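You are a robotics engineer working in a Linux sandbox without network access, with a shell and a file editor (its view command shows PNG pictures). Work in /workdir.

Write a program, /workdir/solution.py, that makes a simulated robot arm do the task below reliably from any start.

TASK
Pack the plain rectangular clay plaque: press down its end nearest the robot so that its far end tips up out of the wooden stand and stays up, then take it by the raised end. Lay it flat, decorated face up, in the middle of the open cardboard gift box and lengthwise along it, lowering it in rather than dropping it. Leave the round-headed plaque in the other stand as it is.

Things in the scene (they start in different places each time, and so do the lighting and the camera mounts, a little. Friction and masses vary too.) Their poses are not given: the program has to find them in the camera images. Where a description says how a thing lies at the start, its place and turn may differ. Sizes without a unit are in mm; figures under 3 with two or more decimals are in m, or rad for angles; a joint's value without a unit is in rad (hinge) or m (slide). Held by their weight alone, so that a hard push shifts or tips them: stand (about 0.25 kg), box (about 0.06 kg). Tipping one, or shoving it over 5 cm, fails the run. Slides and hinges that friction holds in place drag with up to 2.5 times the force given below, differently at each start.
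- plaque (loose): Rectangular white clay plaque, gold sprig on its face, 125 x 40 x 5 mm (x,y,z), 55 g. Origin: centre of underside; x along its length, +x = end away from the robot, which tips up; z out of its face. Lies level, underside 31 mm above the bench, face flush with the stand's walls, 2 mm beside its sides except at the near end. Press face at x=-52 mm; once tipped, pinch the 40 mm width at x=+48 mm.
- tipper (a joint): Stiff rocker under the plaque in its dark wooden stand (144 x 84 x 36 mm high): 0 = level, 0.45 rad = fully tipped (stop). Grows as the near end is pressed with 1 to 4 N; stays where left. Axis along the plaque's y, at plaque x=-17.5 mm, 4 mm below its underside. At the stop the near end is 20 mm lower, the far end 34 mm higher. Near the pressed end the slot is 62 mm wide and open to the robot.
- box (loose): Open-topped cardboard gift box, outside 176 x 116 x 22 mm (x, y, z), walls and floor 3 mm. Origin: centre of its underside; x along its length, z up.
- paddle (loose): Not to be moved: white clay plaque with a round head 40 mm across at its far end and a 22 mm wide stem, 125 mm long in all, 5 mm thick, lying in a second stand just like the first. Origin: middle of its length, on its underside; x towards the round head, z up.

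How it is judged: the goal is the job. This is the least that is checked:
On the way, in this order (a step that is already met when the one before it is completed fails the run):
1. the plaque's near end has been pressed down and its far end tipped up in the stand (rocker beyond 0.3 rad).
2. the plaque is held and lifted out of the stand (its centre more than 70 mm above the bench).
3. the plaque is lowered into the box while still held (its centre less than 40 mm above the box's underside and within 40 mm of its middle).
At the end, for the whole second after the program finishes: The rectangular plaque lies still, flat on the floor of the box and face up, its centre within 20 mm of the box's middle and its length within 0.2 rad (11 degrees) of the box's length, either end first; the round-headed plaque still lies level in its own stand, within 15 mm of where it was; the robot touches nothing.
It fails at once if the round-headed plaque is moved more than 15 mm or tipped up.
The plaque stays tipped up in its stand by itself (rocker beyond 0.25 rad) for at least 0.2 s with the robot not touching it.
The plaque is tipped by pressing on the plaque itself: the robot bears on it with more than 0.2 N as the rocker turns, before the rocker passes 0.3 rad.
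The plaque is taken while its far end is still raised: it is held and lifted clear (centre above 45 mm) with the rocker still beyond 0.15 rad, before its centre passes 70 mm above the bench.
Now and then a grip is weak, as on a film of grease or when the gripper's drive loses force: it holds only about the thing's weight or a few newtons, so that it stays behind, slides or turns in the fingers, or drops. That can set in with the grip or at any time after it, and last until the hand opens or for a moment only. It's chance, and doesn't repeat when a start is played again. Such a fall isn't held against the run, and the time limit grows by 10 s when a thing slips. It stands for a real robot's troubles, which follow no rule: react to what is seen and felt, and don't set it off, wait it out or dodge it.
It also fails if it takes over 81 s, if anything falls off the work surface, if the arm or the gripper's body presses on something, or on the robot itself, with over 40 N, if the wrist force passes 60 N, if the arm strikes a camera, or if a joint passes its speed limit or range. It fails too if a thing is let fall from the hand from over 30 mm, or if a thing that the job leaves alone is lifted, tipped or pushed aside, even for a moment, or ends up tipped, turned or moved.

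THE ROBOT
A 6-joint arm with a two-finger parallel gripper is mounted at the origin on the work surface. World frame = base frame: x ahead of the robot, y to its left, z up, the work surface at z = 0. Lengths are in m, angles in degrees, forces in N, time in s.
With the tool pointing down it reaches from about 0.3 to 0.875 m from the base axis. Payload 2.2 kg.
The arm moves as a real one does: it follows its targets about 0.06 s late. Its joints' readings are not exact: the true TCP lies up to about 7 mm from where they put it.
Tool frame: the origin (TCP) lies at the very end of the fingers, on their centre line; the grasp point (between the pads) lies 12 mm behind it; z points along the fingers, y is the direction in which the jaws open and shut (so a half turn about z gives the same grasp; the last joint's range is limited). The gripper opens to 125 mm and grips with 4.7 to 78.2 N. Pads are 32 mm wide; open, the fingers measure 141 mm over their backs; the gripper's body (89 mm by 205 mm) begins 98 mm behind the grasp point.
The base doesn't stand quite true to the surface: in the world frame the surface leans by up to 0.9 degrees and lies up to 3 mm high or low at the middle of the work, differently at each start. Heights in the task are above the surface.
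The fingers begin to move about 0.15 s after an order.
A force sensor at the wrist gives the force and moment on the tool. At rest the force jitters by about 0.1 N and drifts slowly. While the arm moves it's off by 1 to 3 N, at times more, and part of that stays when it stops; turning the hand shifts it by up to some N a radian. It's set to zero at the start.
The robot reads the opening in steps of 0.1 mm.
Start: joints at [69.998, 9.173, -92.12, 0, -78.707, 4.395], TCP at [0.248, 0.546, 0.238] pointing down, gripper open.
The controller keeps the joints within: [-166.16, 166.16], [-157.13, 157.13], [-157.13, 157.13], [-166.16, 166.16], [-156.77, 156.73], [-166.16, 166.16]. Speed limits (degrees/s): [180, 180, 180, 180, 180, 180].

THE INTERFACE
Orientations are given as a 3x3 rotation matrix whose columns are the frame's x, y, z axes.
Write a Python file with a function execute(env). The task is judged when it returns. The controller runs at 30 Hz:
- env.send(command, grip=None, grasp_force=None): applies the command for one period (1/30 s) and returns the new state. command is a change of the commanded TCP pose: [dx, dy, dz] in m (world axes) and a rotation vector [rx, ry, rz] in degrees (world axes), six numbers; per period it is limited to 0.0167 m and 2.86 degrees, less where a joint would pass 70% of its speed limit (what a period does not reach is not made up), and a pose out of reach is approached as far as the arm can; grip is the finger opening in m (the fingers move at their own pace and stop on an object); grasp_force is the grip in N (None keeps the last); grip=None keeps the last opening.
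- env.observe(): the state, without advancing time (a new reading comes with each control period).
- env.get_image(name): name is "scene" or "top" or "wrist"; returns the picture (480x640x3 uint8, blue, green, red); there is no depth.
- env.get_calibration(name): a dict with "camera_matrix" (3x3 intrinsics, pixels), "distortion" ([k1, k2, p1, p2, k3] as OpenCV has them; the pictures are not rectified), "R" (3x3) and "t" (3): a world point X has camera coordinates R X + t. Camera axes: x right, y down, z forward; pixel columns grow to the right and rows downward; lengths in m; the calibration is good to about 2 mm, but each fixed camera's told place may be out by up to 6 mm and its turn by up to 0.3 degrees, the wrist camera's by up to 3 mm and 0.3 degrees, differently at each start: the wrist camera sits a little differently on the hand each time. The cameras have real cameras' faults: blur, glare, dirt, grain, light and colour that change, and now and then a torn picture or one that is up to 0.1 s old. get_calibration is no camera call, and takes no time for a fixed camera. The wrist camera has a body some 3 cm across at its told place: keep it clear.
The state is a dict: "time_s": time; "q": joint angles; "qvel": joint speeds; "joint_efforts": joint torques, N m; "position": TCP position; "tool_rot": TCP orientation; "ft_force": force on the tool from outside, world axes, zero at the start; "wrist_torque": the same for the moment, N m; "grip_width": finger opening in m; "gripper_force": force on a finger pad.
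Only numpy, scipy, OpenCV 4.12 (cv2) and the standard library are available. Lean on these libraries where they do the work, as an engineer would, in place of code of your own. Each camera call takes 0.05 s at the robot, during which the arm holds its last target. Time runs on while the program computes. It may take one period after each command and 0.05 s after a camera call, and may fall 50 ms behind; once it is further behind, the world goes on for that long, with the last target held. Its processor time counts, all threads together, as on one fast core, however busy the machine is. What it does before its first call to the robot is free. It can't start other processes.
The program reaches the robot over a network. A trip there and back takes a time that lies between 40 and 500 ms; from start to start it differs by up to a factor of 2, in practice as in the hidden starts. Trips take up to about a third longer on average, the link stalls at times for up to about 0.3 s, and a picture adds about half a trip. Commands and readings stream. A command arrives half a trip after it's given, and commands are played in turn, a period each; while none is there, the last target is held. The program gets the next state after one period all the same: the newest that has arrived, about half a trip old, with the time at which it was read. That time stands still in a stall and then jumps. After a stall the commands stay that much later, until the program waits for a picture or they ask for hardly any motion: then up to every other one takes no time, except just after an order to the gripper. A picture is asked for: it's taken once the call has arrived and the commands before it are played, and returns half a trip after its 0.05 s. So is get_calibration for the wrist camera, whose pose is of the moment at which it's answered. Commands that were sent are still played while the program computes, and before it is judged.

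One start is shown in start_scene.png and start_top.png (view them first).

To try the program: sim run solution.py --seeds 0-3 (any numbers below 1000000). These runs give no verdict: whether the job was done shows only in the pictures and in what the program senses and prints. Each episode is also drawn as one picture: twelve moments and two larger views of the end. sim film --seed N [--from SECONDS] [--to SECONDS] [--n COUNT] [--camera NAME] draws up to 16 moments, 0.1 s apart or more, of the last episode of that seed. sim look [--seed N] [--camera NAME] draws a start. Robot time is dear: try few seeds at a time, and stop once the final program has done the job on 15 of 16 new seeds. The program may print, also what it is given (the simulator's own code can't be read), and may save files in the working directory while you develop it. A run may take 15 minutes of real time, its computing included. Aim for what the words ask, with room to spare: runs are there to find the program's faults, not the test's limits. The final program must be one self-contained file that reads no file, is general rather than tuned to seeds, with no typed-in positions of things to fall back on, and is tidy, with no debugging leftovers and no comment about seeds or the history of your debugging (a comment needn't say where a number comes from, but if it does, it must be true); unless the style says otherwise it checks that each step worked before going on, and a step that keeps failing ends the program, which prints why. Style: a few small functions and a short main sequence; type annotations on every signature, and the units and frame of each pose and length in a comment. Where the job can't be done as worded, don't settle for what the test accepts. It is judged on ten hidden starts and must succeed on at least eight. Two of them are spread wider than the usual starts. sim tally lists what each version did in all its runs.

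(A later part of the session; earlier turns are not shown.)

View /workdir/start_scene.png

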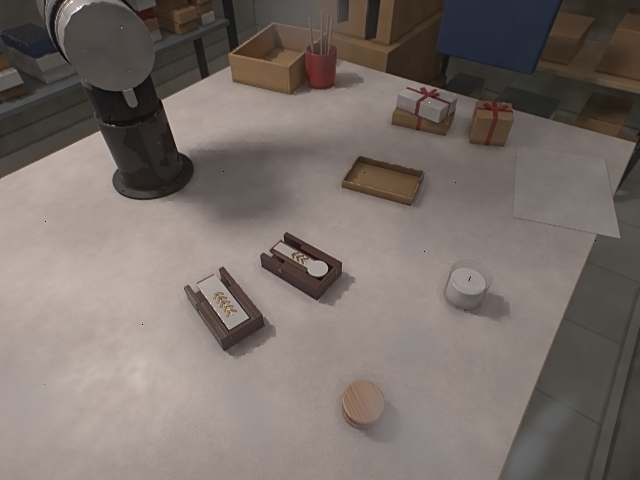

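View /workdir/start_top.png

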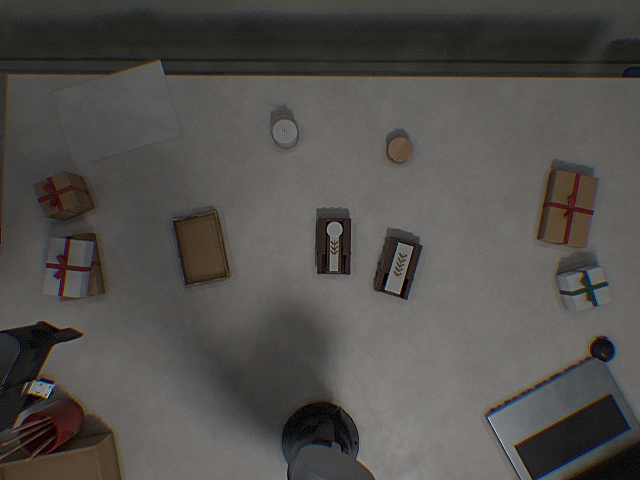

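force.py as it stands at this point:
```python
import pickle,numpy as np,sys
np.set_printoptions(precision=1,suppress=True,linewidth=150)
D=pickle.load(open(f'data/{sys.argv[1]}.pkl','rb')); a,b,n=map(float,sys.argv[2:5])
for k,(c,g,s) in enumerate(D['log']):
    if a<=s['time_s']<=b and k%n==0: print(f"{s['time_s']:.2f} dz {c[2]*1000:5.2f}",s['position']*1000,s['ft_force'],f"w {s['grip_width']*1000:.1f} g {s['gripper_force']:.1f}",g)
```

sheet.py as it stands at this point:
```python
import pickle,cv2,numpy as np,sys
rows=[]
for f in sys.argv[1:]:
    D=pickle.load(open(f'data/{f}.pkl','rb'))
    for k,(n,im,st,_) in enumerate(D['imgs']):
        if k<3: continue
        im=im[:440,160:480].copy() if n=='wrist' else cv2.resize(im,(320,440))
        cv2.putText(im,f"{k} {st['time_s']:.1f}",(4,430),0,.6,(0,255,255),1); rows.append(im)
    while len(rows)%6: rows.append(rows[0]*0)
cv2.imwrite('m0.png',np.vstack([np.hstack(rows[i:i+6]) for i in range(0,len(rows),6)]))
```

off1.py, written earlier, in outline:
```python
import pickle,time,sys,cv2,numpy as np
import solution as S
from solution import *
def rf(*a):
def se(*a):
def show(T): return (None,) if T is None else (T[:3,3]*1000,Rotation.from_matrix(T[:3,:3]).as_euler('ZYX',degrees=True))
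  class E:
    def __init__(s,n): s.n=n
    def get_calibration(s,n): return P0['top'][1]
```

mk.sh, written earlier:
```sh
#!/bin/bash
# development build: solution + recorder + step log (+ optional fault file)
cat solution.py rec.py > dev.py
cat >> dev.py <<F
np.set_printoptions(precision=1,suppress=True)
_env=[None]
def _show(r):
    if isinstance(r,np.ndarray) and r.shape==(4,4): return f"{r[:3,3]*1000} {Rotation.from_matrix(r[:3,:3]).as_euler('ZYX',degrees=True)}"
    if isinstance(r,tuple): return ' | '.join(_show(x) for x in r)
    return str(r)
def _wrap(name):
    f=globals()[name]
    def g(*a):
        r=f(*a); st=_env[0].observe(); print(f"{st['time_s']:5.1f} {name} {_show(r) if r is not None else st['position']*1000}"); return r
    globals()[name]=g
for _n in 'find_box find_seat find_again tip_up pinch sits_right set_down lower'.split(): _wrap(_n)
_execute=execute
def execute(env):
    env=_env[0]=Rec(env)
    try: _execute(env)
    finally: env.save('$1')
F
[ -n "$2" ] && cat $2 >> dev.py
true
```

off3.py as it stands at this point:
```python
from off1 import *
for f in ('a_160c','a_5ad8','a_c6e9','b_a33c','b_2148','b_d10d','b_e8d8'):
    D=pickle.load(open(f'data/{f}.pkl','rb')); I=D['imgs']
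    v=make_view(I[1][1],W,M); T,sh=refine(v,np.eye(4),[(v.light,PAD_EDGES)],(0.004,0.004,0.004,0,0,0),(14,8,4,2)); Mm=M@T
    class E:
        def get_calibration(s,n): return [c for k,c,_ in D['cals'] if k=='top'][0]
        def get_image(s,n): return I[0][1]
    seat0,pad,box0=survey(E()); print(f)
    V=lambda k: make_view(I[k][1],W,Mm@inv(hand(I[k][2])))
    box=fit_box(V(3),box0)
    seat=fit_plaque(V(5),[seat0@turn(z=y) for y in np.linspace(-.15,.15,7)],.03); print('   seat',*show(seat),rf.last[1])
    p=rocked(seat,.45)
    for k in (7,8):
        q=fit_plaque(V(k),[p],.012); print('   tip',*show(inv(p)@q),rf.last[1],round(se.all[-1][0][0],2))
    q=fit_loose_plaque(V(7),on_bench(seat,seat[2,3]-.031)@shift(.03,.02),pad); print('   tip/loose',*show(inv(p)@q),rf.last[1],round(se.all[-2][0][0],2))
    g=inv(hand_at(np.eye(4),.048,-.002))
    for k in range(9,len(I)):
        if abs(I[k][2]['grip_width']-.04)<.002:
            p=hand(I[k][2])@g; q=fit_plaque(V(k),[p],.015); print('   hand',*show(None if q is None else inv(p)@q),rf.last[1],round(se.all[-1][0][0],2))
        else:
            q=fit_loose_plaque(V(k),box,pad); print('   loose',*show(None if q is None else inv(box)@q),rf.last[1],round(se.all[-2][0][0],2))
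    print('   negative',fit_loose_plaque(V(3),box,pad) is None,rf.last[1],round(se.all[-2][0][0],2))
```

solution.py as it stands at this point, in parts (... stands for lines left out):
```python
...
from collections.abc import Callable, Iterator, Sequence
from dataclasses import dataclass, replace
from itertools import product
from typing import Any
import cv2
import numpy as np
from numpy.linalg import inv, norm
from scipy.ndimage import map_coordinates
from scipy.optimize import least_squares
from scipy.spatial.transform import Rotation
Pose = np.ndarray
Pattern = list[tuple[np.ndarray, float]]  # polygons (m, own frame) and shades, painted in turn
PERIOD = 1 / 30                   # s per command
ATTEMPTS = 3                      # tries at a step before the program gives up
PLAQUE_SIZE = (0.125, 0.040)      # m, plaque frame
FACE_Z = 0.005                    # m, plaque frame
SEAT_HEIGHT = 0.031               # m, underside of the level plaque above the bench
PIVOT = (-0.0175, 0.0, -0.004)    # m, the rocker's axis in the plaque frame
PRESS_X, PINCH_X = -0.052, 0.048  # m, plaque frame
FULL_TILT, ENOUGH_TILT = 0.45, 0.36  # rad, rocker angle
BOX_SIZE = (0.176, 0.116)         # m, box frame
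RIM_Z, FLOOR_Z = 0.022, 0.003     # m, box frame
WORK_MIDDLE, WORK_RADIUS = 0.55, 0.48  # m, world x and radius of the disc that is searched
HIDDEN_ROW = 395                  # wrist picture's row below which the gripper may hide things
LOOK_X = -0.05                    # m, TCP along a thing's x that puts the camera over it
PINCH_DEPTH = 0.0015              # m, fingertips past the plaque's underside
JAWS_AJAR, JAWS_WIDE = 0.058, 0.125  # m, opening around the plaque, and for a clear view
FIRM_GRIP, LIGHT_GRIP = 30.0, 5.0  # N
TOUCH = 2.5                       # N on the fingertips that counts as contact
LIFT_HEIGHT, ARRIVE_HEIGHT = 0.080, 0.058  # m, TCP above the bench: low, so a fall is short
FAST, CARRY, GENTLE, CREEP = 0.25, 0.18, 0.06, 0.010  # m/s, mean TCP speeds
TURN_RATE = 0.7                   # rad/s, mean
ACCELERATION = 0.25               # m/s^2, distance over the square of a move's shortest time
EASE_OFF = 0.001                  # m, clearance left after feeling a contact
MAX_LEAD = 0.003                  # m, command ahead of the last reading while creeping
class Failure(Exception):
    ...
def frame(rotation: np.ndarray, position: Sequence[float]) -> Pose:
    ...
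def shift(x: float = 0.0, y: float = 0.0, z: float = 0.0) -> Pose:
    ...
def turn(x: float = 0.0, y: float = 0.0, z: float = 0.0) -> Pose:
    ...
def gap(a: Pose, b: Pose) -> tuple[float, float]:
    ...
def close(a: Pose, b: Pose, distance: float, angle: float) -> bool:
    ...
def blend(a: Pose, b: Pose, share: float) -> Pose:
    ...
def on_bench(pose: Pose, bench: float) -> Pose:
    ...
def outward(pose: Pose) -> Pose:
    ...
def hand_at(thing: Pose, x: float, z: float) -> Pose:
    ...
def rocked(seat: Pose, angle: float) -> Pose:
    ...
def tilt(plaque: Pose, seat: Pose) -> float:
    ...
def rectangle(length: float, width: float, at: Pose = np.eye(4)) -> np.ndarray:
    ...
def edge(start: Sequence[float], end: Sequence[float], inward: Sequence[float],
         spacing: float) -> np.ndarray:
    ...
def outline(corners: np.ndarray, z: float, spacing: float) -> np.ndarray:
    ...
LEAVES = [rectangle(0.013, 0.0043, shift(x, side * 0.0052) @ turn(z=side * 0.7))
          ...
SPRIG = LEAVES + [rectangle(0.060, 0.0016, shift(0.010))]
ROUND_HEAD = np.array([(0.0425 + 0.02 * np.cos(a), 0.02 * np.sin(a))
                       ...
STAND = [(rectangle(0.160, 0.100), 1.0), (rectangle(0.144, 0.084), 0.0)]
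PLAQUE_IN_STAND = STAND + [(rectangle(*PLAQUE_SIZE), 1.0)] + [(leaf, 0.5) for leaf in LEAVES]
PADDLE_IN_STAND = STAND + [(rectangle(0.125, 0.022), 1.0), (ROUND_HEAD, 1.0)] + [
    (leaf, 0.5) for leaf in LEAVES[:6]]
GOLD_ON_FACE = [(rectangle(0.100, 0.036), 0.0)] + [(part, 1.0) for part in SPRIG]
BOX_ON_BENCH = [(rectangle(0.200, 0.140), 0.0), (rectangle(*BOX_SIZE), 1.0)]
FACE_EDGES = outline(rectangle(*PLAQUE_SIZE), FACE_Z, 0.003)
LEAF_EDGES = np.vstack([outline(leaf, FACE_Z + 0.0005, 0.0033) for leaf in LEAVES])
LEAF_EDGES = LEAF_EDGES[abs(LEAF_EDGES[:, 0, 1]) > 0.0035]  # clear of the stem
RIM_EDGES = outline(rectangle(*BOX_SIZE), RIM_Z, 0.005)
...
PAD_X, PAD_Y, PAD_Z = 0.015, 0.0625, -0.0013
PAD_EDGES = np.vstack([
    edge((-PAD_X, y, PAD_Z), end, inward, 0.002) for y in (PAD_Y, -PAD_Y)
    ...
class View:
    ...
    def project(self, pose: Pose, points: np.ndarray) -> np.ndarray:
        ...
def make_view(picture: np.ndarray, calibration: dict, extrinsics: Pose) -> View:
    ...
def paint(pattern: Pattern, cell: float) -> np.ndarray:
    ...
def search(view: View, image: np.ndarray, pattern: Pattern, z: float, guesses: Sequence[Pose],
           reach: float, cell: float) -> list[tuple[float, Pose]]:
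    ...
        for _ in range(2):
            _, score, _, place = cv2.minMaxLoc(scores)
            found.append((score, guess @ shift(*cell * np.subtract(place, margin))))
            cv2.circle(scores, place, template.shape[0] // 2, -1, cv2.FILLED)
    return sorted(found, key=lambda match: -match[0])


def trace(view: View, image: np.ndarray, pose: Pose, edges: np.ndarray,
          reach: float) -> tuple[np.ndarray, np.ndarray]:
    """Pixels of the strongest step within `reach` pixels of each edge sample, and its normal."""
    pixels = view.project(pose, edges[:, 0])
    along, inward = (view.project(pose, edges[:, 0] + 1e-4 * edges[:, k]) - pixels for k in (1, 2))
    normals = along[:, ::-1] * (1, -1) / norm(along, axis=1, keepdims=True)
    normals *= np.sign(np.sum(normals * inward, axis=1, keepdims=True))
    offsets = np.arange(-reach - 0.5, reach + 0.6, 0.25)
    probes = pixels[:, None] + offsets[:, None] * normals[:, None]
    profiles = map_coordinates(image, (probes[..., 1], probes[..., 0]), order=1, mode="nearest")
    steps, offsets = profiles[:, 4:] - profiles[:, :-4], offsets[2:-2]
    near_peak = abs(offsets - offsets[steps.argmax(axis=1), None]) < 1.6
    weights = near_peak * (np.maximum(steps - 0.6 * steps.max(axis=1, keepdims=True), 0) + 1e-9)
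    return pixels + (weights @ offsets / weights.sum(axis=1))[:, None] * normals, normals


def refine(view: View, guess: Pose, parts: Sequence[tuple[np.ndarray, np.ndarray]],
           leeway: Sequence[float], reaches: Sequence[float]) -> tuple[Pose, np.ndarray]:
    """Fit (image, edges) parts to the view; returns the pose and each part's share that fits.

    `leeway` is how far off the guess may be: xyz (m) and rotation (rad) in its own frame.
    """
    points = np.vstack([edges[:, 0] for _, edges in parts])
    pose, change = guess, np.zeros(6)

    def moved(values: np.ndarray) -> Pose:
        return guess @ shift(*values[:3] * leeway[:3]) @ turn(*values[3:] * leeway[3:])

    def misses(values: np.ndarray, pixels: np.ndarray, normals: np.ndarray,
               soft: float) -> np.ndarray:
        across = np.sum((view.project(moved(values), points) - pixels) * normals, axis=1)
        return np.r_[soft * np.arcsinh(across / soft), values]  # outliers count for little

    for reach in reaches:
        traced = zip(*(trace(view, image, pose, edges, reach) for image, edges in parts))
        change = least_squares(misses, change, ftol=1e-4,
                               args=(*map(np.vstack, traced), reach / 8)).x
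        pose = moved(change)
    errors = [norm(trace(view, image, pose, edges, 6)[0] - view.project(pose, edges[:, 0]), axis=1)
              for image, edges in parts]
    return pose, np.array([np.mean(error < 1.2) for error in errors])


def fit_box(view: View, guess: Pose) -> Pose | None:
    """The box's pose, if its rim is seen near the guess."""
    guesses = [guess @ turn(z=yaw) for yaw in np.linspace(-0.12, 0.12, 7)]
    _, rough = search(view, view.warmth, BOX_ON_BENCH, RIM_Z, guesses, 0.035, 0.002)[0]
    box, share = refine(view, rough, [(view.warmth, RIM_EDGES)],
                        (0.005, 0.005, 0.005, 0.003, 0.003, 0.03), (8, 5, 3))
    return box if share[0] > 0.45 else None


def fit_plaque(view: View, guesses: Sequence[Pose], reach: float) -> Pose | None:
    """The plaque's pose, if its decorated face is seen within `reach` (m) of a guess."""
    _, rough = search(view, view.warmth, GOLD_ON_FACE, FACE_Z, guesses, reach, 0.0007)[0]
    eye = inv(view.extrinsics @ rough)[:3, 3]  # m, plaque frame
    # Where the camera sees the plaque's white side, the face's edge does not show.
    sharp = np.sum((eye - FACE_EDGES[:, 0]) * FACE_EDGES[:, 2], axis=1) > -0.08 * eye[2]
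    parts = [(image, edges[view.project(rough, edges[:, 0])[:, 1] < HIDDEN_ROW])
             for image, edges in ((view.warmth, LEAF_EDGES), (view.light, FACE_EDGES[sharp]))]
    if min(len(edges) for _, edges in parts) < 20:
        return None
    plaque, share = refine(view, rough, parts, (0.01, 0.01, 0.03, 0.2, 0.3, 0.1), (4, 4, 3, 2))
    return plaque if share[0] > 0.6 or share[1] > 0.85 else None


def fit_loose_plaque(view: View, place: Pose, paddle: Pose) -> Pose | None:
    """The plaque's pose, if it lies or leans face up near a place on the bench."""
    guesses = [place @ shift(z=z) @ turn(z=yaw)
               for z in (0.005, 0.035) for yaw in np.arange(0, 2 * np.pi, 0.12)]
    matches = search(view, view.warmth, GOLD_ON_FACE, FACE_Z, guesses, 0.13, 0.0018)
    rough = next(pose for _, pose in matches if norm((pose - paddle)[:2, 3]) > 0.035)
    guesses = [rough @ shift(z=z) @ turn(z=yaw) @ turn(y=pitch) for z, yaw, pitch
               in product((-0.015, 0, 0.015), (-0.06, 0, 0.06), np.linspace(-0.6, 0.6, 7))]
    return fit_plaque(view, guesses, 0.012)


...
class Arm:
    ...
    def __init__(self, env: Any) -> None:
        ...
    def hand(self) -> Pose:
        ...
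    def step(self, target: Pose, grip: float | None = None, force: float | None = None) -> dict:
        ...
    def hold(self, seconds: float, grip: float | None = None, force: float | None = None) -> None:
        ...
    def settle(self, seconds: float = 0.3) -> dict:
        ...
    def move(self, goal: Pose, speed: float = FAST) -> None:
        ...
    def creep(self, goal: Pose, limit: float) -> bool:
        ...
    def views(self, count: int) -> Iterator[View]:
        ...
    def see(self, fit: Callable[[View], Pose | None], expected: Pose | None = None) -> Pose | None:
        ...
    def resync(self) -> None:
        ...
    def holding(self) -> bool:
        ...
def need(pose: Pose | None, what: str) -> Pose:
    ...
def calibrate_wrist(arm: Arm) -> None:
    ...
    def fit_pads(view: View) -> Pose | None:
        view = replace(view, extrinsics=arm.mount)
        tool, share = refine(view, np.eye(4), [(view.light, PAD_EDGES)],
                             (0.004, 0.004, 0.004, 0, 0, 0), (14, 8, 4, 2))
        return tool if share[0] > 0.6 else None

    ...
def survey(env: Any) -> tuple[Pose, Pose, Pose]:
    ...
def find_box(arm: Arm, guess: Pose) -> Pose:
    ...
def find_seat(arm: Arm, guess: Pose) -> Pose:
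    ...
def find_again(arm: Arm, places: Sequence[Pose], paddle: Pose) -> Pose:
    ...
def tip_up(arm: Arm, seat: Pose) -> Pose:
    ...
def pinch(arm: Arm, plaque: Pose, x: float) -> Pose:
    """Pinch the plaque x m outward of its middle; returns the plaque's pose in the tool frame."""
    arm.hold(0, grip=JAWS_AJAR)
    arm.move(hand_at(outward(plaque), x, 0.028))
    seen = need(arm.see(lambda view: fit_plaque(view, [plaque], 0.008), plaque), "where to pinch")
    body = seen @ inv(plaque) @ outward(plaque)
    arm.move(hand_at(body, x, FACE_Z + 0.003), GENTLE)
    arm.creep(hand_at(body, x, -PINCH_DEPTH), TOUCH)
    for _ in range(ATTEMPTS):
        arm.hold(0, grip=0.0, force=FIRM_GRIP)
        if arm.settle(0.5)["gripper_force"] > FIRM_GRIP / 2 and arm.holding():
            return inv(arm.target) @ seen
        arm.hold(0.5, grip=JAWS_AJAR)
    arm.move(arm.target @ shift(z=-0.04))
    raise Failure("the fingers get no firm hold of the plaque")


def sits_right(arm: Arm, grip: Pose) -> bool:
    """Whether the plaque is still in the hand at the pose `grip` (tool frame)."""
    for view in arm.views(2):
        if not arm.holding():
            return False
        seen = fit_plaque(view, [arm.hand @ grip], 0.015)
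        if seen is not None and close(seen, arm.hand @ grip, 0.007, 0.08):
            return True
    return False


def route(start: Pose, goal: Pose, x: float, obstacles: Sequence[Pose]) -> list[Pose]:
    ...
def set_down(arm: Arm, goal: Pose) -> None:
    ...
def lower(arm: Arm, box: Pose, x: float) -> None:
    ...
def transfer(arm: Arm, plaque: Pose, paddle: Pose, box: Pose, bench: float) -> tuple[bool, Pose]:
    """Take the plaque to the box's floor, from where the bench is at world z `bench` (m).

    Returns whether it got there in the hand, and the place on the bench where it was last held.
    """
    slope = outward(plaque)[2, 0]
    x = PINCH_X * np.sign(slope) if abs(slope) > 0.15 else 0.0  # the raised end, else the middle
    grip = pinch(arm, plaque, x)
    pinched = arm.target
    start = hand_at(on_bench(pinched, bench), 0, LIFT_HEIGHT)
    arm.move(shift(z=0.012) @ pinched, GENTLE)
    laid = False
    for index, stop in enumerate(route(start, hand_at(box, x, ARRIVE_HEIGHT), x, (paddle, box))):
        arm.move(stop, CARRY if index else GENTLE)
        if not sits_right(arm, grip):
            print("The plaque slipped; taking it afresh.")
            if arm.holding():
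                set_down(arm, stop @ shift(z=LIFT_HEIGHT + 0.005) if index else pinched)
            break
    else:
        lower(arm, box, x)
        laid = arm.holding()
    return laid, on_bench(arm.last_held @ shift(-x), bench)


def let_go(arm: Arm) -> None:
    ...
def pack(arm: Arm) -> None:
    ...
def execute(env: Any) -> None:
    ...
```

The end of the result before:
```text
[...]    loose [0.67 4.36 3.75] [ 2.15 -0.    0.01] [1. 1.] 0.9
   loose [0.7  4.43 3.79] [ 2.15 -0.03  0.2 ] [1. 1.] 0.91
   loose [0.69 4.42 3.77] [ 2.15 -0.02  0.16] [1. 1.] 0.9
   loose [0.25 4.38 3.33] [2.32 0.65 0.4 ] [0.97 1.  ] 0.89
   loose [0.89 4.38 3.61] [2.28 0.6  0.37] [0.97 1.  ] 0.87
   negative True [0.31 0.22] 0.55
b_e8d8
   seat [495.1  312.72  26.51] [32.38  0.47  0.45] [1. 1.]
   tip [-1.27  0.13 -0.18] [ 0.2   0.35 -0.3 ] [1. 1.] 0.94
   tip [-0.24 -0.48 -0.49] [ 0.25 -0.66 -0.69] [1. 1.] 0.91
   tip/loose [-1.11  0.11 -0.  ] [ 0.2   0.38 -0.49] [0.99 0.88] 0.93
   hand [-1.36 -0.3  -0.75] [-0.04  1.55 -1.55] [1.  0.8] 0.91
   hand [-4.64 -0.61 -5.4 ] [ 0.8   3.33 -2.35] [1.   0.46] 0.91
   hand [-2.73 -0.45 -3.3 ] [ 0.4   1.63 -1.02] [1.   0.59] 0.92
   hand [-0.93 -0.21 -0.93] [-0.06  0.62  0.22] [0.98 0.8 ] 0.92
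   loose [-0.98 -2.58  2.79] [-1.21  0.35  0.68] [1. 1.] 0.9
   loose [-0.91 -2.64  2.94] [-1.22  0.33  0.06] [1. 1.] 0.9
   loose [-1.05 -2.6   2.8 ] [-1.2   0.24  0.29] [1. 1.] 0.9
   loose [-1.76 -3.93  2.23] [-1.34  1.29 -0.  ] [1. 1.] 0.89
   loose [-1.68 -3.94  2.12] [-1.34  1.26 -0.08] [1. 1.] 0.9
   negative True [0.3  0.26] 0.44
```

```bash
cd /workdir; python3 - <<'E'
s=open('solution.py').read()
a=s.index("    eye = inv(view.extrinsics"); b=s.index("def fit_loose_plaque")
s=s[:a]+'''    points, inward = FACE_EDGES[:, 0], FACE_EDGES[:, 2]
    eye = inv(view.extrinsics @ rough)[:3, 3]  # m, plaque frame
    inside, outside = (sample(view.light, view.project(rough, points + step * inward))
                       for step in (0.003, -0.003))
    # The face's edge does not show against the pale bench, nor against the plaque's own side.
    sharp = (inside > 1.3 * outside) & (np.sum((eye - points) * inward, axis=1) > -0.08 * eye[2])
    parts = [(image, edges[view.project(rough, edges[:, 0])[:, 1] < HIDDEN_ROW])
             for image, edges in ((view.warmth, LEAF_EDGES), (view.light, FACE_EDGES[sharp]))]
    if len(parts[0][1]) < len(LEAF_EDGES) / 3:
        return None
    plaque, share = refine(view, rough, parts, (0.01, 0.01, 0.03, 0.15, 0.3, 0.1), (4, 4, 3, 2))
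    return plaque if share > 0.55 else None


'''+s[b:]
s=s.replace('''    profiles = map_coordinates(image, (probes[..., 1], probes[..., 0]), order=1, mode="nearest")
''','''    profiles = sample(image, probes)
''')
s=s.replace('''def trace(''','''def sample(image: np.ndarray, pixels: np.ndarray) -> np.ndarray:
    """The image's values at pixels [..., (column, row)]."""
    return map_coordinates(image, (pixels[..., 1], pixels[..., 0]), order=1, mode="nearest")


def trace(''')
s=s.replace('''    errors = [norm(trace(view, image, pose, edges, 6)[0] - view.project(pose, edges[:, 0]), axis=1)
              for image, edges in parts]
    return pose, np.array([np.mean(error < 1.2) for error in errors])
''','''    image, edges = parts[0]
    errors = norm(trace(view, image, pose, edges, 6)[0] - view.project(pose, edges[:, 0]), axis=1)
    return pose, float(np.mean(errors < 1.2))
''')
s=s.replace("-> tuple[Pose, np.ndarray]:\n    \"\"\"Fit (image, edges) parts to the view; returns the pose and each part's share that fits.","-> tuple[Pose, float]:\n    \"\"\"Fit (image, edges) parts to the view; returns the pose and the first part's share that fits.")
s=s.replace("share[0] > 0.45","share > 0.45").replace("share[0] > 0.6 else","share > 0.6 else")
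s=s.replace('''        seen = fit_plaque(view, [arm.hand @ grip], 0.015)
        if seen is not None and close(seen, arm.hand @ grip, 0.007, 0.08):
            return True
''','''        expected = arm.hand @ grip
        seen = fit_plaque(view, [expected], 0.015)
        if seen is not None:
            drift = view.project(seen, LEAF_EDGES[:, 0]) - view.project(expected, LEAF_EDGES[:, 0])
            if norm(drift, axis=1).mean() < 5:  # pixels
                return True
''')
s=s.replace('''    arm.creep(hand_at(body, x, -PINCH_DEPTH), TOUCH)
''','''    depth = PINCH_DEPTH if x else 0.005  # m; beside a plaque lying flat, feel for the ground
    arm.creep(hand_at(body, x, -depth), TOUCH)
''')
open('solution.py','w').write(s)
t=open('off3.py').read()
t=t.replace("print('   hand',","print('   hand px',norm(V(k).project(q,LEAF_EDGES[:,0])-V(k).project(p,LEAF_EDGES[:,0]),axis=1).mean().round(1),")
t=t.replace("rf.last[1]","round(rf.last[1],2)")
open('off3.py','w').write(t)
E
python3 off3.py | grep -v '^   loose'
cat > fault.py <<'E'

# test only: loosen the jaws at a chosen moment, to mimic a slip
class Faulty:
    def __init__(s,env,leg,tick,width,ticks):
        s.e=env; s.leg,s.tick,s.width,s.ticks=leg,tick,width,ticks; s.n=None; s.done=False
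    def __getattr__(s,k): return getattr(s.e,k)
    def send(s,c,grip=None,grasp_force=None):
        if s.n is not None:
            s.n+=1
            if s.n==s.tick: grip=s.width; print('FAULT',s.e.observe()['time_s'],s.e.observe()['position']*1000)
            if s.n==s.tick+s.ticks: grip=0.0
        return s.e.send(c,grip=grip,grasp_force=grasp_force)
_calls=[0]; _F=[None]
def _arm(name):
    f=globals()[name]
    def g(*a):
        r=f(*a)
        if _calls[0]==_F[0].leg: _F[0].n=0
        _calls[0]+=1; return r
    globals()[name]=g
_arm('pinch'); _arm('sits_right')
_ex2=execute
def execute(env):
    _F[0]=Faulty(env,*FAULT); _ex2(_F[0])
E
inject(){ (cat fault.py; echo "FAULT=($2)") > f.py; ./mk.sh f f.py; sim run dev.py --seeds $1; }; declare -f inject > inj.sh
inject 7 "1,35,0.043,6"
```

```text
a_160c
   seat [582.95 260.9   28.73] [-17.85   0.4   -0.14] 1.0
   tip [-0.77 -0.03 -0.17] [-0.09 -0.22 -0.28] 1.0 0.93
   tip [ 0.26 -1.38 -1.4 ] [-0.1  -1.55  0.5 ] 1.0 0.86
   tip/loose [-0.8  -0.03 -0.21] [-0.09 -0.21 -0.28] 1.0 0.92
   hand px 0.4 [ 0.19  0.2  -0.02] [-0.14 -0.58  0.16] 1.0 0.92
   hand px 0.4 [ 0.18  0.21 -0.03] [-0.16 -0.6   0.18] 1.0 0.92
   hand px 0.6 [-0.29  0.27 -0.73] [-0.26 -0.38 -0.44] 1.0 0.91
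   hand px 0.6 [-0.26  0.27 -0.7 ] [-0.25 -0.43 -0.59] 1.0 0.91
   negative True 0.21 0.43
a_5ad8
   seat [ 416.04 -202.03   22.26] [-5.89 -0.47  0.88] 1.0
   tip [-1.45 -0.16  0.14] [-0.09 -0.15 -0.64] 1.0 0.94
   tip [-0.69 -1.17 -0.56] [ 0.04 -0.93 -0.72] 1.0 0.89
   tip/loose [-1.47 -0.17  0.11] [-0.09 -0.14 -0.67] 1.0 0.9
   hand px 0.6 [-0.52 -0.13 -1.39] [ 0.37 -1.52 -0.98] 1.0 0.88
   hand px 0.6 [-0.87 -0.17 -1.82] [ 0.49 -1.12 -0.57] 1.0 0.9
   negative True 0.23 0.44
a_c6e9
   seat [663.87 236.87  27.32] [-8.73  0.77  0.36] 1.0
   tip [-1.73  0.08  0.18] [ 0.45  0.36 -0.88] 1.0 0.94
   tip [-1.49 -1.96 -0.04] [ 0.64 -0.42 -0.75] 1.0 0.92
   tip/loose [-1.69  0.11  0.06] [ 0.45 -0.1  -0.44] 1.0 0.92
   hand px 1.1 [-0.13  0.04 -1.65] [-0.12 -1.65 -1.49] 1.0 0.86
   hand px 0.9 [-1.23  0.24 -3.08] [-0.04 -0.96  0.76] 1.0 0.85
   negative True 0.29 0.47
b_a33c
   seat [436.95 -56.02  25.55] [-8.21  0.05  0.38] 1.0
   tip [-0.7  -0.45  0.06] [-0.11  0.14 -0.45] 0.93 0.92
   tip [-0.51 -1.58 -1.06] [-0.06 -1.11  0.29] 1.0 0.86
   tip/loose [-0.72 -0.45  0.03] [-0.11  0.15 -0.45] 0.93 0.89
   hand px 0.6 [0.26 0.03 0.02] [ 0.13  0.56 -0.75] 1.0 0.85
   hand px 0.5 [-0.81 -0.02 -1.42] [ 0.22  1.12 -0.88] 1.0 0.86
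   hand px 0.6 [-0.25  0.02 -0.61] [ 0.11  0.76 -1.69] 1.0 0.86
   negative True 0.26 0.44
b_2148
   seat [546.85  97.15  29.29] [-2.02  0.88  0.23] 1.0
   tip [-2.25 -0.4  -1.19] [ 0.16  1.14 -1.24] 1.0 0.93
   tip [-2.15 -1.71 -1.27] [ 0.34  0.67 -0.1 ] 1.0 0.92
   tip/loose [-2.28 -0.4  -1.23] [ 0.16  1.15 -1.15] 1.0 0.9
   hand px 0.3 [-0.15 -0.06 -0.14] [ 0.24 -0.07 -1.41] 1.0 0.91
   hand px 0.4 [-0.54  0.24 -1.  ] [ 0.11 -0.33  1.87] 1.0 0.91
   hand px 0.5 [0.45 0.24 0.11] [ 0.31 -0.97  2.47] 0.98 0.91
   negative True 0.29 0.49
b_d10d
   seat [594.35 -69.12  27.45] [-21.27   0.4    0.31] 0.97
   tip [-2.04 -0.4  -0.23] [-0.17 -0.05  0.16] 1.0 0.93
   tip [-0.93 -2.13 -0.21] [-0.02 -0.38 -0.05] 1.0 0.92
   tip/loose [-1.97 -0.39 -0.21] [-0.18 -0.28  0.4 ] 1.0 0.91
   hand px 0.7 [ 0.05  0.09 -0.44] [0.38 0.11 0.18] 1.0 0.89
   hand px 0.6 [-1.59  0.04 -2.79] [0.24 0.84 1.38] 1.0 0.89
   hand px 0.5 [-1.45  0.05 -2.58] [0.17 0.86 1.04] 1.0 0.91
   negative True 0.31 0.55
b_e8d8
   seat [495.1  312.73  26.52] [32.38  0.49  0.57] 1.0
   tip [-1.27  0.13 -0.19] [ 0.25  0.32 -0.4 ] 1.0 0.94
   tip [-0.25 -0.47 -0.52] [ 0.3  -0.71 -0.71] 1.0 0.91
   tip/loose [-0.98  0.01  0.18] [ 0.25  0.21 -2.68] 0.96 0.93
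   hand px 1.1 [-1.27 -0.29 -0.66] [-0.04  1.43 -1.33] 1.0 0.91
   hand px 1.1 [-1.72 -0.36 -1.51] [ 0.07  1.18 -1.  ] 1.0 0.91
   hand px 0.8 [-2.61 -0.32 -3.09] [ 0.22  1.68 -1.12] 1.0 0.92
   hand px 0.6 [-0.74 -0.21 -0.72] [-0.08  0.37  0.29] 0.98 0.92
   negative True 0.37 0.44
seed 7: ran (46.53 s, 0.72 s of it while the program computed)
  peaks (forces smoothed over 0.04 s; joint_speed as a share of its limit): {'wrist_N': 18.0, 'joint_speed': 0.47}
  printed:
      4.6 find_box [411.4 334.6  -0.7] [-5.3  0.   0. ]
      7.9 find_seat [594.6 -69.2  27.4] [-21.2   0.4   0.2]
     14.1 tip_up [589.6 -67.7  33.5] [-21.5 -25.4   0.8]
     18.8 pinch [-48.   -0.   -1.5] [   0.    0. -180.]
     20.4 sits_right True
    FAULT 21.4917 [573.5  54.1  70.6]
     22.8 sits_right False
    The plaque slipped; taking it afresh.
     26.4 find_again [476.  189.   -5.2] [-8.4  5.   0.1]
     27.9 find_box [411.6 334.6  -0.7] [-5.3  0.1  0. ]
     32.9 pinch [-0.6  0.3  6. ] [   0.   -0. -180.]
     34.9 sits_right True
     36.5 sits_right True
     41.0 set_down [411.8 334.9   7.8]
     41.0 lower [411.8 334.9   7.8]
     44.2 find_again [413.  336.1   2.9] [-5.   0.1  0.6]
     45.1 find_box [411.5 334.7  -0.9] [-5.3  0.1  0. ]
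    The plaque lies in the box.
    saved f_d10d
seed 7 drawn, picture: /workdir/pics/film_10_7.png
1 run
```

```bash
cd /workdir; python3 force.py f_d10d 27.9 43 4; python3 sheet.py f_d10d
```

View /workdir/m0.png

```text
28.00 dz -1.50 [362.2 339.4 119.6] [-0.1 -0.6 -0.2] w 125.0 g 0.0 None
28.12 dz -3.61 [362.1 339.4 119.5] [-0.1 -0.6 -0.4] w 125.0 g 0.0 None
28.27 dz -5.01 [365.3 335.8 117.8] [-1.1  2.2  1.5] w 119.0 g 0.0 None
28.41 dz -5.41 [379.6 316.7 105.3] [-1.8  0.5  0.9] w 86.1 g 0.0 None
28.53 dz -4.74 [400.6 289.2  87.6] [-0.7  0.2  0.6] w 61.0 g 0.0 None
28.66 dz -3.14 [423.  255.8  65.7] [-1.7 -1.2 -1.9] w 58.2 g 0.0 None
28.81 dz -0.91 [450.9 219.2  42.3] [ 1.4 -0.7 -1.2] w 58.0 g 0.0 None
28.94 dz  0.00 [468.7 195.2  26.7] [ 1.2 -2.3 -1.4] w 58.0 g 0.0 None
29.07 dz  0.00 [476.5 185.2  20.1] [ 1.1 -2.2 -1.3] w 58.0 g 0.0 None
29.19 dz  0.00 [477.7 187.4  21.6] [ 0.   0.  -0.2] w 58.0 g 0.0 None
30.00 dz -2.71 [478.3 189.1  22.9] [-0.1 -0.7 -0.4] w 58.0 g 0.0 None
30.12 dz -2.15 [478.5 189.2  22.8] [-0.7 -1.  -0.6] w 58.0 g 0.0 None
30.27 dz  0.00 [481.9 190.4  18.2] [ 1.6 -0.4  1.4] w 58.0 g 0.0 None
30.40 dz  0.00 [475.6 189.4   6.2] [-1.2 -0.6 -1.5] w 58.0 g 0.0 None
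30.54 dz  0.00 [475.1 189.2   3.6] [ 0.5 -0.7 -0.3] w 58.0 g 0.0 None
30.93 dz -0.33 [475.4 189.3   3.4] [ 0.1 -0.6 -0.5] w 58.0 g 0.0 None
31.06 dz -0.33 [475.2 189.2   3.1] [-0.  -0.6 -0.5] w 58.0 g 0.0 None
31.18 dz -0.06 [475.3 188.9   2.4] [ 0.  -0.7 -0.4] w 58.0 g 0.0 None
31.33 dz -0.33 [475.6 188.8   1. ] [-0.1 -0.7 -0.3] w 58.0 g 0.0 None
31.46 dz  0.39 [475.8 188.9   0.3] [-1.3 -0.8  3.2] w 58.0 g 1.5 None
31.57 dz  1.06 [475.9 188.9   0.1] [-3.6 -0.9 12.5] w 58.0 g 6.4 None
31.73 dz  0.00 [475.9 188.9   0.1] [-4.3 -1.  15.5] w 58.0 g 7.9 None
31.86 dz  0.00 [475.6 188.8   1.2] [-0.5 -0.7 -0.8] w 58.0 g 0.0 None
31.98 dz -0.50 [475.6 188.8   2.2] [-0.1 -0.6 -0.6] w 58.0 g 0.0 None
32.12 dz  0.00 [475.4 188.7   2.3] [ 0.1 -0.6 -0.1] w 58.0 g 0.0 None
32.26 dz  0.00 [475.4 188.8   2. ] [-0.1 -0.6 -0.3] w 58.0 g 0.0 None
32.39 dz  0.00 [475.5 188.8   1.4] [ 0.  -0.6 -0.3] w 58.0 g 0.0 None
32.53 dz  0.00 [475.6 188.8   1.4] [-0.3 -0.8  0.3] w 39.4 g 30.1 None
32.92 dz  0.59 [475.8 188.8   1.4] [-0.9 -0.8  2.4] w 39.3 g 30.0 None
33.06 dz  2.41 [475.8 188.9   1.3] [-1.  -0.9  3. ] w 39.3 g 30.0 None
33.19 dz  0.45 [476.1 188.9   1.4] [-0.4 -0.7  0.3] w 39.3 g 30.0 None
33.33 dz  1.59 [474.3 188.3   8.3] [-0.9 -1.1 -1.7] w 39.3 g 30.0 None
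33.46 dz  2.49 [478.3 189.8  15. ] [ 1.3 -0.1 -0.6] w 39.3 g 30.0 None
33.60 dz  3.01 [476.5 188.3  18.4] [-0.  -0.9 -1.5] w 39.3 g 30.0 None
33.73 dz  3.07 [476.2 188.3  26.7] [-0.4 -1.  -1.9] w 39.3 g 30.0 None
33.87 dz  2.66 [476.  188.6  38.9] [-0.5 -0.4 -0.9] w 39.3 g 30.0 None
33.97 dz  1.85 [475.  188.4  47.8] [-0.8 -0.4 -1.6] w 39.3 g 30.0 None
34.12 dz  0.75 [475.6 188.8  61.3] [-0.5 -0.6 -0.1] w 39.3 g 30.0 None
34.26 dz  0.00 [475.8 189.   71. ] [-0.4 -0.7 -0.5] w 39.3 g 30.0 None
34.35 dz  0.00 [475.9 189.1  74.9] [ 0.2 -0.7 -0.7] w 39.3 g 30.0 None
34.52 dz  0.00 [475.7 188.9  76.3] [ 0.1 -0.7 -1.3] w 39.3 g 30.0 None
34.99 dz -0.32 [475.7 188.9  76.4] [-0.2 -0.7 -1. ] w 39.3 g 30.0 None
35.12 dz -0.76 [475.6 188.9  76.3] [-0.2 -0.8 -1.2] w 39.3 g 30.0 None
35.24 dz -1.04 [474.4 192.2  76.3] [ 1.  -2.8 -0.8] w 39.3 g 30.0 None
35.39 dz -1.10 [465.8 214.7  74.4] [ 1.4 -1.9 -1. ] w 39.3 g 30.0 None
35.52 dz -0.93 [451.3 244.7  69.7] [-0.1 -1.4 -1.3] w 39.3 g 30.0 None
35.63 dz -0.55 [438.1 271.8  65.4] [-0.5 -0.2 -1.1] w 39.3 g 30.0 None
35.79 dz -0.06 [421.9 309.   60.6] [-0.9  0.9 -1.5] w 39.3 g 30.0 None
35.89 dz  0.00 [414.4 325.6  58.2] [-0.9  0.4 -0.8] w 39.3 g 30.0 None
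36.06 dz  0.00 [410.6 335.3  56.9] [-0.7  0.1 -1.5] w 39.3 g 30.0 None
36.54 dz -0.20 [411.7 334.5  57.2] [-0.  -0.7 -1. ] w 39.3 g 30.0 None
36.66 dz -1.71 [411.7 334.5  57.3] [-0.1 -0.6 -1. ] w 39.3 g 30.0 None
36.81 dz -2.76 [411.9 334.7  57.3] [-0.4 -0.8 -1. ] w 39.3 g 30.0 None
36.93 dz -3.07 [413.8 336.6  55.3] [0.6 0.1 0.4] w 39.3 g 30.0 None
37.08 dz -2.56 [412.5 335.3  43.6] [ 0.3 -1.6 -0.6] w 39.3 g 30.0 None
37.21 dz -1.36 [411.7 334.5  30.3] [ 0.  -0.9 -0.7] w 39.3 g 30.0 None
37.31 dz  0.00 [411.4 334.3  21.3] [-0.5 -0.3 -1.2] w 39.3 g 30.0 None
37.46 dz  0.00 [411.3 334.1  11.9] [-0.4 -0.5 -1.8] w 39.3 g 30.0 None
37.60 dz  0.00 [411.4 334.3   9.8] [-0.2 -0.9 -1.2] w 39.3 g 30.0 None
37.92 dz -0.33 [411.6 334.4  10. ] [-0.4 -0.8 -0.9] w 39.3 g 30.0 None
38.06 dz -0.33 [411.8 334.6  10.2] [-0.  -0.6 -0.8] w 39.3 g 30.0 None
38.20 dz -0.06 [412.2 335.1  10.1] [-0.2 -0.5 -0.8] w 39.3 g 30.0 None
38.33 dz -0.33 [412.1 335.    8.5] [-0.2 -0.6 -0.9] w 39.3 g 30.0 None
38.41 dz -0.33 [411.8 334.6   7.3] [-0.  -0.7 -0.7] w 39.3 g 30.0 None
38.60 dz -0.33 [411.8 334.6   6.6] [-0.2 -0.9  1. ] w 39.3 g 30.0 None
38.72 dz  1.14 [411.9 334.7   6.1] [-0.6 -1.3  3.5] w 39.3 g 30.0 None
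38.87 dz  0.42 [412.  334.7   5.6] [-3.  -2.9 14.4] w 39.3 g 30.0 None
38.99 dz  0.00 [412.  334.7   5.7] [-2.1 -2.3 10.6] w 39.3 g 30.0 None
39.12 dz -0.13 [411.8 334.7   8.1] [-0.1 -0.2 -0.2] w 39.3 g 30.0 None
39.26 dz -0.37 [410.9 333.8   8. ] [-0.4 -0.9 -1.3] w 39.3 g 30.0 None
39.38 dz  0.00 [411.1 334.    8.3] [-0.1 -0.5 -0.8] w 39.3 g 30.0 None
39.52 dz  0.00 [411.1 334.    7.6] [ 0.2 -0.6 -1.2] w 39.9 g 5.0 None
39.67 dz  0.00 [411.3 334.2   7.5] [-0.2 -0.7 -0.9] w 39.9 g 5.0 None
39.98 dz -0.33 [411.7 334.6   7.5] [-0.1 -0.7 -1. ] w 39.9 g 5.0 None
40.15 dz -0.33 [411.8 334.7   7.5] [-0.3 -0.7 -0.8] w 39.9 g 5.0 None
40.28 dz -0.33 [412.1 334.8   6.5] [-0.2 -0.9  0.3] w 39.9 g 5.0 None
40.42 dz -0.33 [412.2 334.9   5.6] [-1.3 -2.2  4.1] w 39.9 g 5.0 None
40.52 dz  1.51 [412.3 335.    5.2] [-2.1 -2.8  9.9] w 39.9 g 5.0 None
40.67 dz  0.00 [412.5 335.    4.3] [-1.8 -3.5  9.1] w 39.9 g 5.7 None
40.82 dz  0.00 [411.5 334.7   5.4] [-0.6 -0.6 -1.8] w 39.9 g 5.0 None
40.95 dz -0.50 [412.6 335.6   8.2] [ 0.1 -0.3 -0.8] w 39.9 g 5.0 None
41.08 dz  0.00 [411.9 334.9   7.9] [-0.2 -0.8 -1.3] w 39.9 g 5.0 None
41.22 dz  0.00 [411.9 334.9   7.9] [-0.2 -1.  -0.8] w 39.9 g 5.0 None
41.33 dz  0.00 [412.  335.    7.1] [-0.1 -0.7 -1.1] w 39.9 g 5.0 None
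41.48 dz  0.00 [412.3 335.3   7.1] [ 0.2 -0.7 -0.8] w 39.9 g 5.0 None
41.57 dz  0.00 [412.1 335.2   6.9] [-0.3 -0.8 -1. ] w 39.9 g 5.0 None
41.74 dz  0.27 [412.3 335.3   6.9] [-0.2 -0.5 -0.4] w 44.7 g 0.0 None
41.88 dz  0.73 [412.3 335.2   6.8] [-0.1 -0.6 -0.5] w 46.0 g 0.0 None
42.01 dz  0.00 [412.3 335.2   6.8] [-0.2 -0.6 -0.6] w 46.0 g 0.0 None
42.14 dz  0.00 [411.8 334.7   8.4] [-0.2 -1.1 -0.6] w 46.0 g 0.0 None
42.28 dz  0.68 [412.  334.9  10. ] [-0.3 -0.8 -0.7] w 46.0 g 0.0 None
42.41 dz  4.82 [411.9 334.8  10.2] [ 0.  -0.4 -0.3] w 56.5 g 0.0 None
42.54 dz  4.14 [411.6 334.6  10.1] [ 0.2 -0.5 -1.2] w 57.9 g 0.0 None
42.68 dz  0.00 [410.  333.   20.8] [-0.1 -0.8 -2.6] w 58.0 g 0.0 0.125
42.82 dz  3.44 [413.5 336.3  44.6] [-0.1  0.1  1.1] w 58.0 g 0.0 None
42.92 dz  5.79 [414.7 337.4  54.1] [ 0.  -0.3  1.5] w 58.0 g 0.0 None
```

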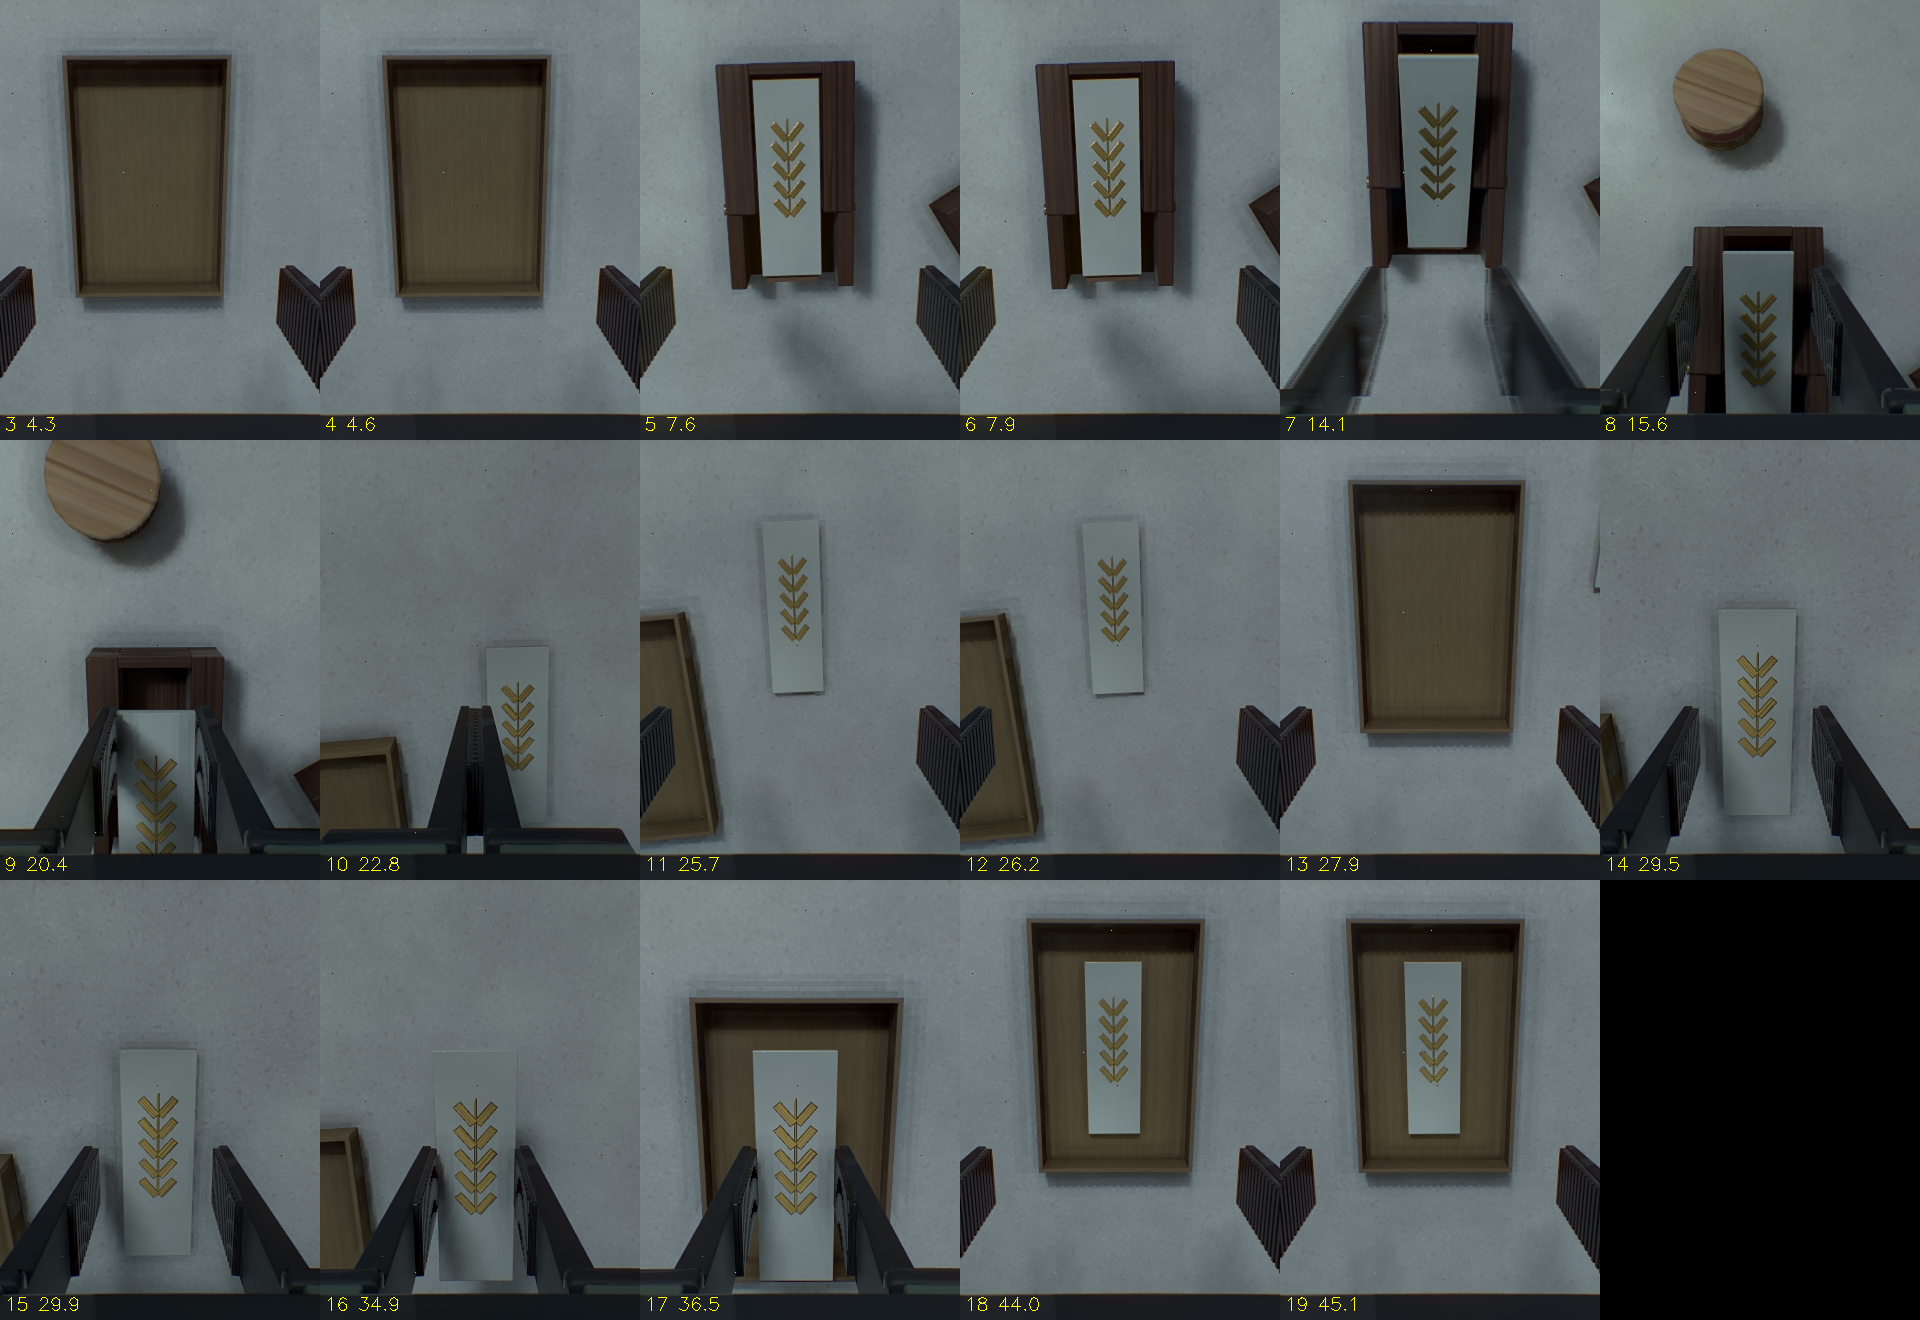

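```bash
cd /workdir; cat > off4.py <<'E'
from off1 import *
R=[]
for f in ('a_160c','a_5ad8','a_c6e9','b_a33c','b_2148','b_d10d','b_e8d8'):
    D=pickle.load(open(f'data/{f}.pkl','rb')); I=D['imgs']
    v=make_view(I[1][1],W,M); T,sh=refine(v,np.eye(4),[(v.light,PAD_EDGES)],(0.004,0.004,0.004,0,0,0),(14,8,4,2)); Mm=M@T
    class E:
        def get_calibration(s,n): return [c for k,c,_ in D['cals'] if k=='top'][0]
        def get_image(s,n): return I[0][1]
    seat0,pad,box0=survey(E())
    V=lambda k: make_view(I[k][1],W,Mm@inv(hand(I[k][2])))
    v=V(5); seat=fit_plaque(v,[seat0@turn(z=y) for y in np.linspace(-.15,.15,7)],.03)
    L=(0.01, 0.01, 0.03, 0.15, 0.3, 0.1)
    a,_=refine(v,seat,[(v.light,FACE_EDGES)],L,(3,2)); b,_=refine(v,a,[(v.warmth,LEAF_EDGES)],L,(3,2))
    print(f,*show(inv(a)@b))
    q,n=trace(v,v.warmth,a,LEAF_EDGES,3); R.append(((q-v.project(a,LEAF_EDGES[:,0]))*n).sum(1))
R=np.mean(R,0); print(len(R)); print(np.c_[LEAF_EDGES[:9,0]*1000,LEAF_EDGES[:9,2]]); print(R.reshape(10,-1))
D=pickle.load(open(f'data/f_d10d.pkl','rb')); I=D['imgs']
v=make_view(I[1][1],W,M); T,sh=refine(v,np.eye(4),[(v.light,PAD_EDGES)],(0.004,0.004,0.004,0,0,0),(14,8,4,2)); Mm=M@T
g=shift(.476,.189,-.001)@turn(z=-.146)
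for k in (11,12,14,15):
    v=V(k); p=fit_plaque(v,[g],.01); print(k,*show(p)); 
    print('  leaves',*show(refine(v,g,[(v.warmth,LEAF_EDGES)],L,(4,4,3,2))[0]),'face',*show(refine(v,g,[(v.light,FACE_EDGES)],L,(4,4,3,2))[0]))
    for d in (.003,.0015): print('  ',np.percentile(sample(v.light,v.project(g,FACE_EDGES[:,0]+d*FACE_EDGES[:,2]))/sample(v.light,v.project(g,FACE_EDGES[:,0]-d*FACE_EDGES[:,2])),[10,30,50,70,90]))
E
python3 off4.py
```

```text
a_160c [-0.82  0.18 -4.42] [-0.18  3.36  2.46]
a_5ad8 [-0.65 -0.18 -3.97] [ 0.02  2.83 -1.77]
a_c6e9 [-0.45 -0.21 -2.86] [ 0.12  2.   -1.8 ]
b_a33c [-0.64  0.07 -4.25] [0.04 2.45 0.75]
b_2148 [-0.55  0.01 -3.95] [-0.14  3.52 -0.18]
b_d10d [-0.15 -0.03 -2.84] [-0.05  0.79 -1.52]
b_e8d8 [-0.64 -0.27 -3.9 ] [ 0.19  3.52 -2.34]
70
[[-13.66   9.98   5.5    0.64  -0.76   0.  ]
 [-16.14   7.89   5.5    0.64  -0.76   0.  ]
 [-18.63   5.8    5.5    0.64  -0.76   0.  ]
 [-21.11   3.7    5.5    0.64  -0.76   0.  ]
 [-13.37   4.6    5.5   -0.64   0.76   0.  ]
 [-10.89   6.7    5.5   -0.64   0.76   0.  ]
 [-11.03   9.39   5.5   -0.76  -0.64   0.  ]
 [-10.89  -6.7    5.5   -0.64  -0.76   0.  ]
 [-13.37  -4.6    5.5   -0.64  -0.76   0.  ]]
[[ 0.42  0.39  0.44  0.4  -0.2  -0.1   0.4 ]
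 [-0.19 -0.11  0.4   0.4   0.44  0.41  0.68]
 [ 0.5   0.49  0.51  0.56 -0.1  -0.06  0.6 ]
 [-0.04 -0.07  0.44  0.38  0.41  0.47  0.78]
 [ 0.46  0.5   0.52  0.52  0.1   0.07  0.65]
 [-0.28 -0.3   0.13  0.06  0.1   0.07  0.59]
 [ 0.31  0.27  0.3   0.32 -0.01  0.01  0.65]
 [-0.15 -0.18  0.11  0.09  0.08  0.12  0.76]
 [ 0.14  0.1   0.08  0.12 -0.   -0.03  0.75]
 [-0.   -0.01  0.15  0.12  0.1   0.17  0.95]]
11 [476.61 189.03  -4.59] [-8.47  2.32  0.47]
  leaves [476.63 188.98  -4.64] [-8.49  1.87 -0.14] face [477.1  188.4   -1.57] [-8.42  0.   -6.7 ]
   [1.11 1.15 1.17 1.19 1.22]
   [1.07 1.17 1.21 1.29 1.35]
12 [476.18 188.98  -5.48] [-8.41  2.64  0.47]
  leaves [476.15 188.91  -5.43] [-8.43  2.89 -0.36] face [476.88 188.33  -1.79] [-8.41  0.01 -6.84]
   [1.1  1.16 1.17 1.19 1.23]
   [1.08 1.17 1.22 1.3  1.39]
14 [475.39 188.88  -4.32] [-8.54  1.55  0.51]
  leaves [473.54 189.14  -7.65] [-8.49  4.03  0.52] face [476.3  188.71  -3.03] [-8.48  1.2   0.87]
   [1.12 1.17 1.22 1.29 1.74]
   [1.14 1.21 1.27 1.34 1.57]
15 [474.86 188.78  -5.12] [-8.58  1.85  0.58]
  leaves [473.39 188.96  -7.67] [-8.52  3.96  0.82] face [476.31 188.51  -2.9 ] [-8.5   1.27  1.52]
   [1.12 1.18 1.23 1.29 1.69]
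   [1.16 1.22 1.28 1.36 1.56]
```

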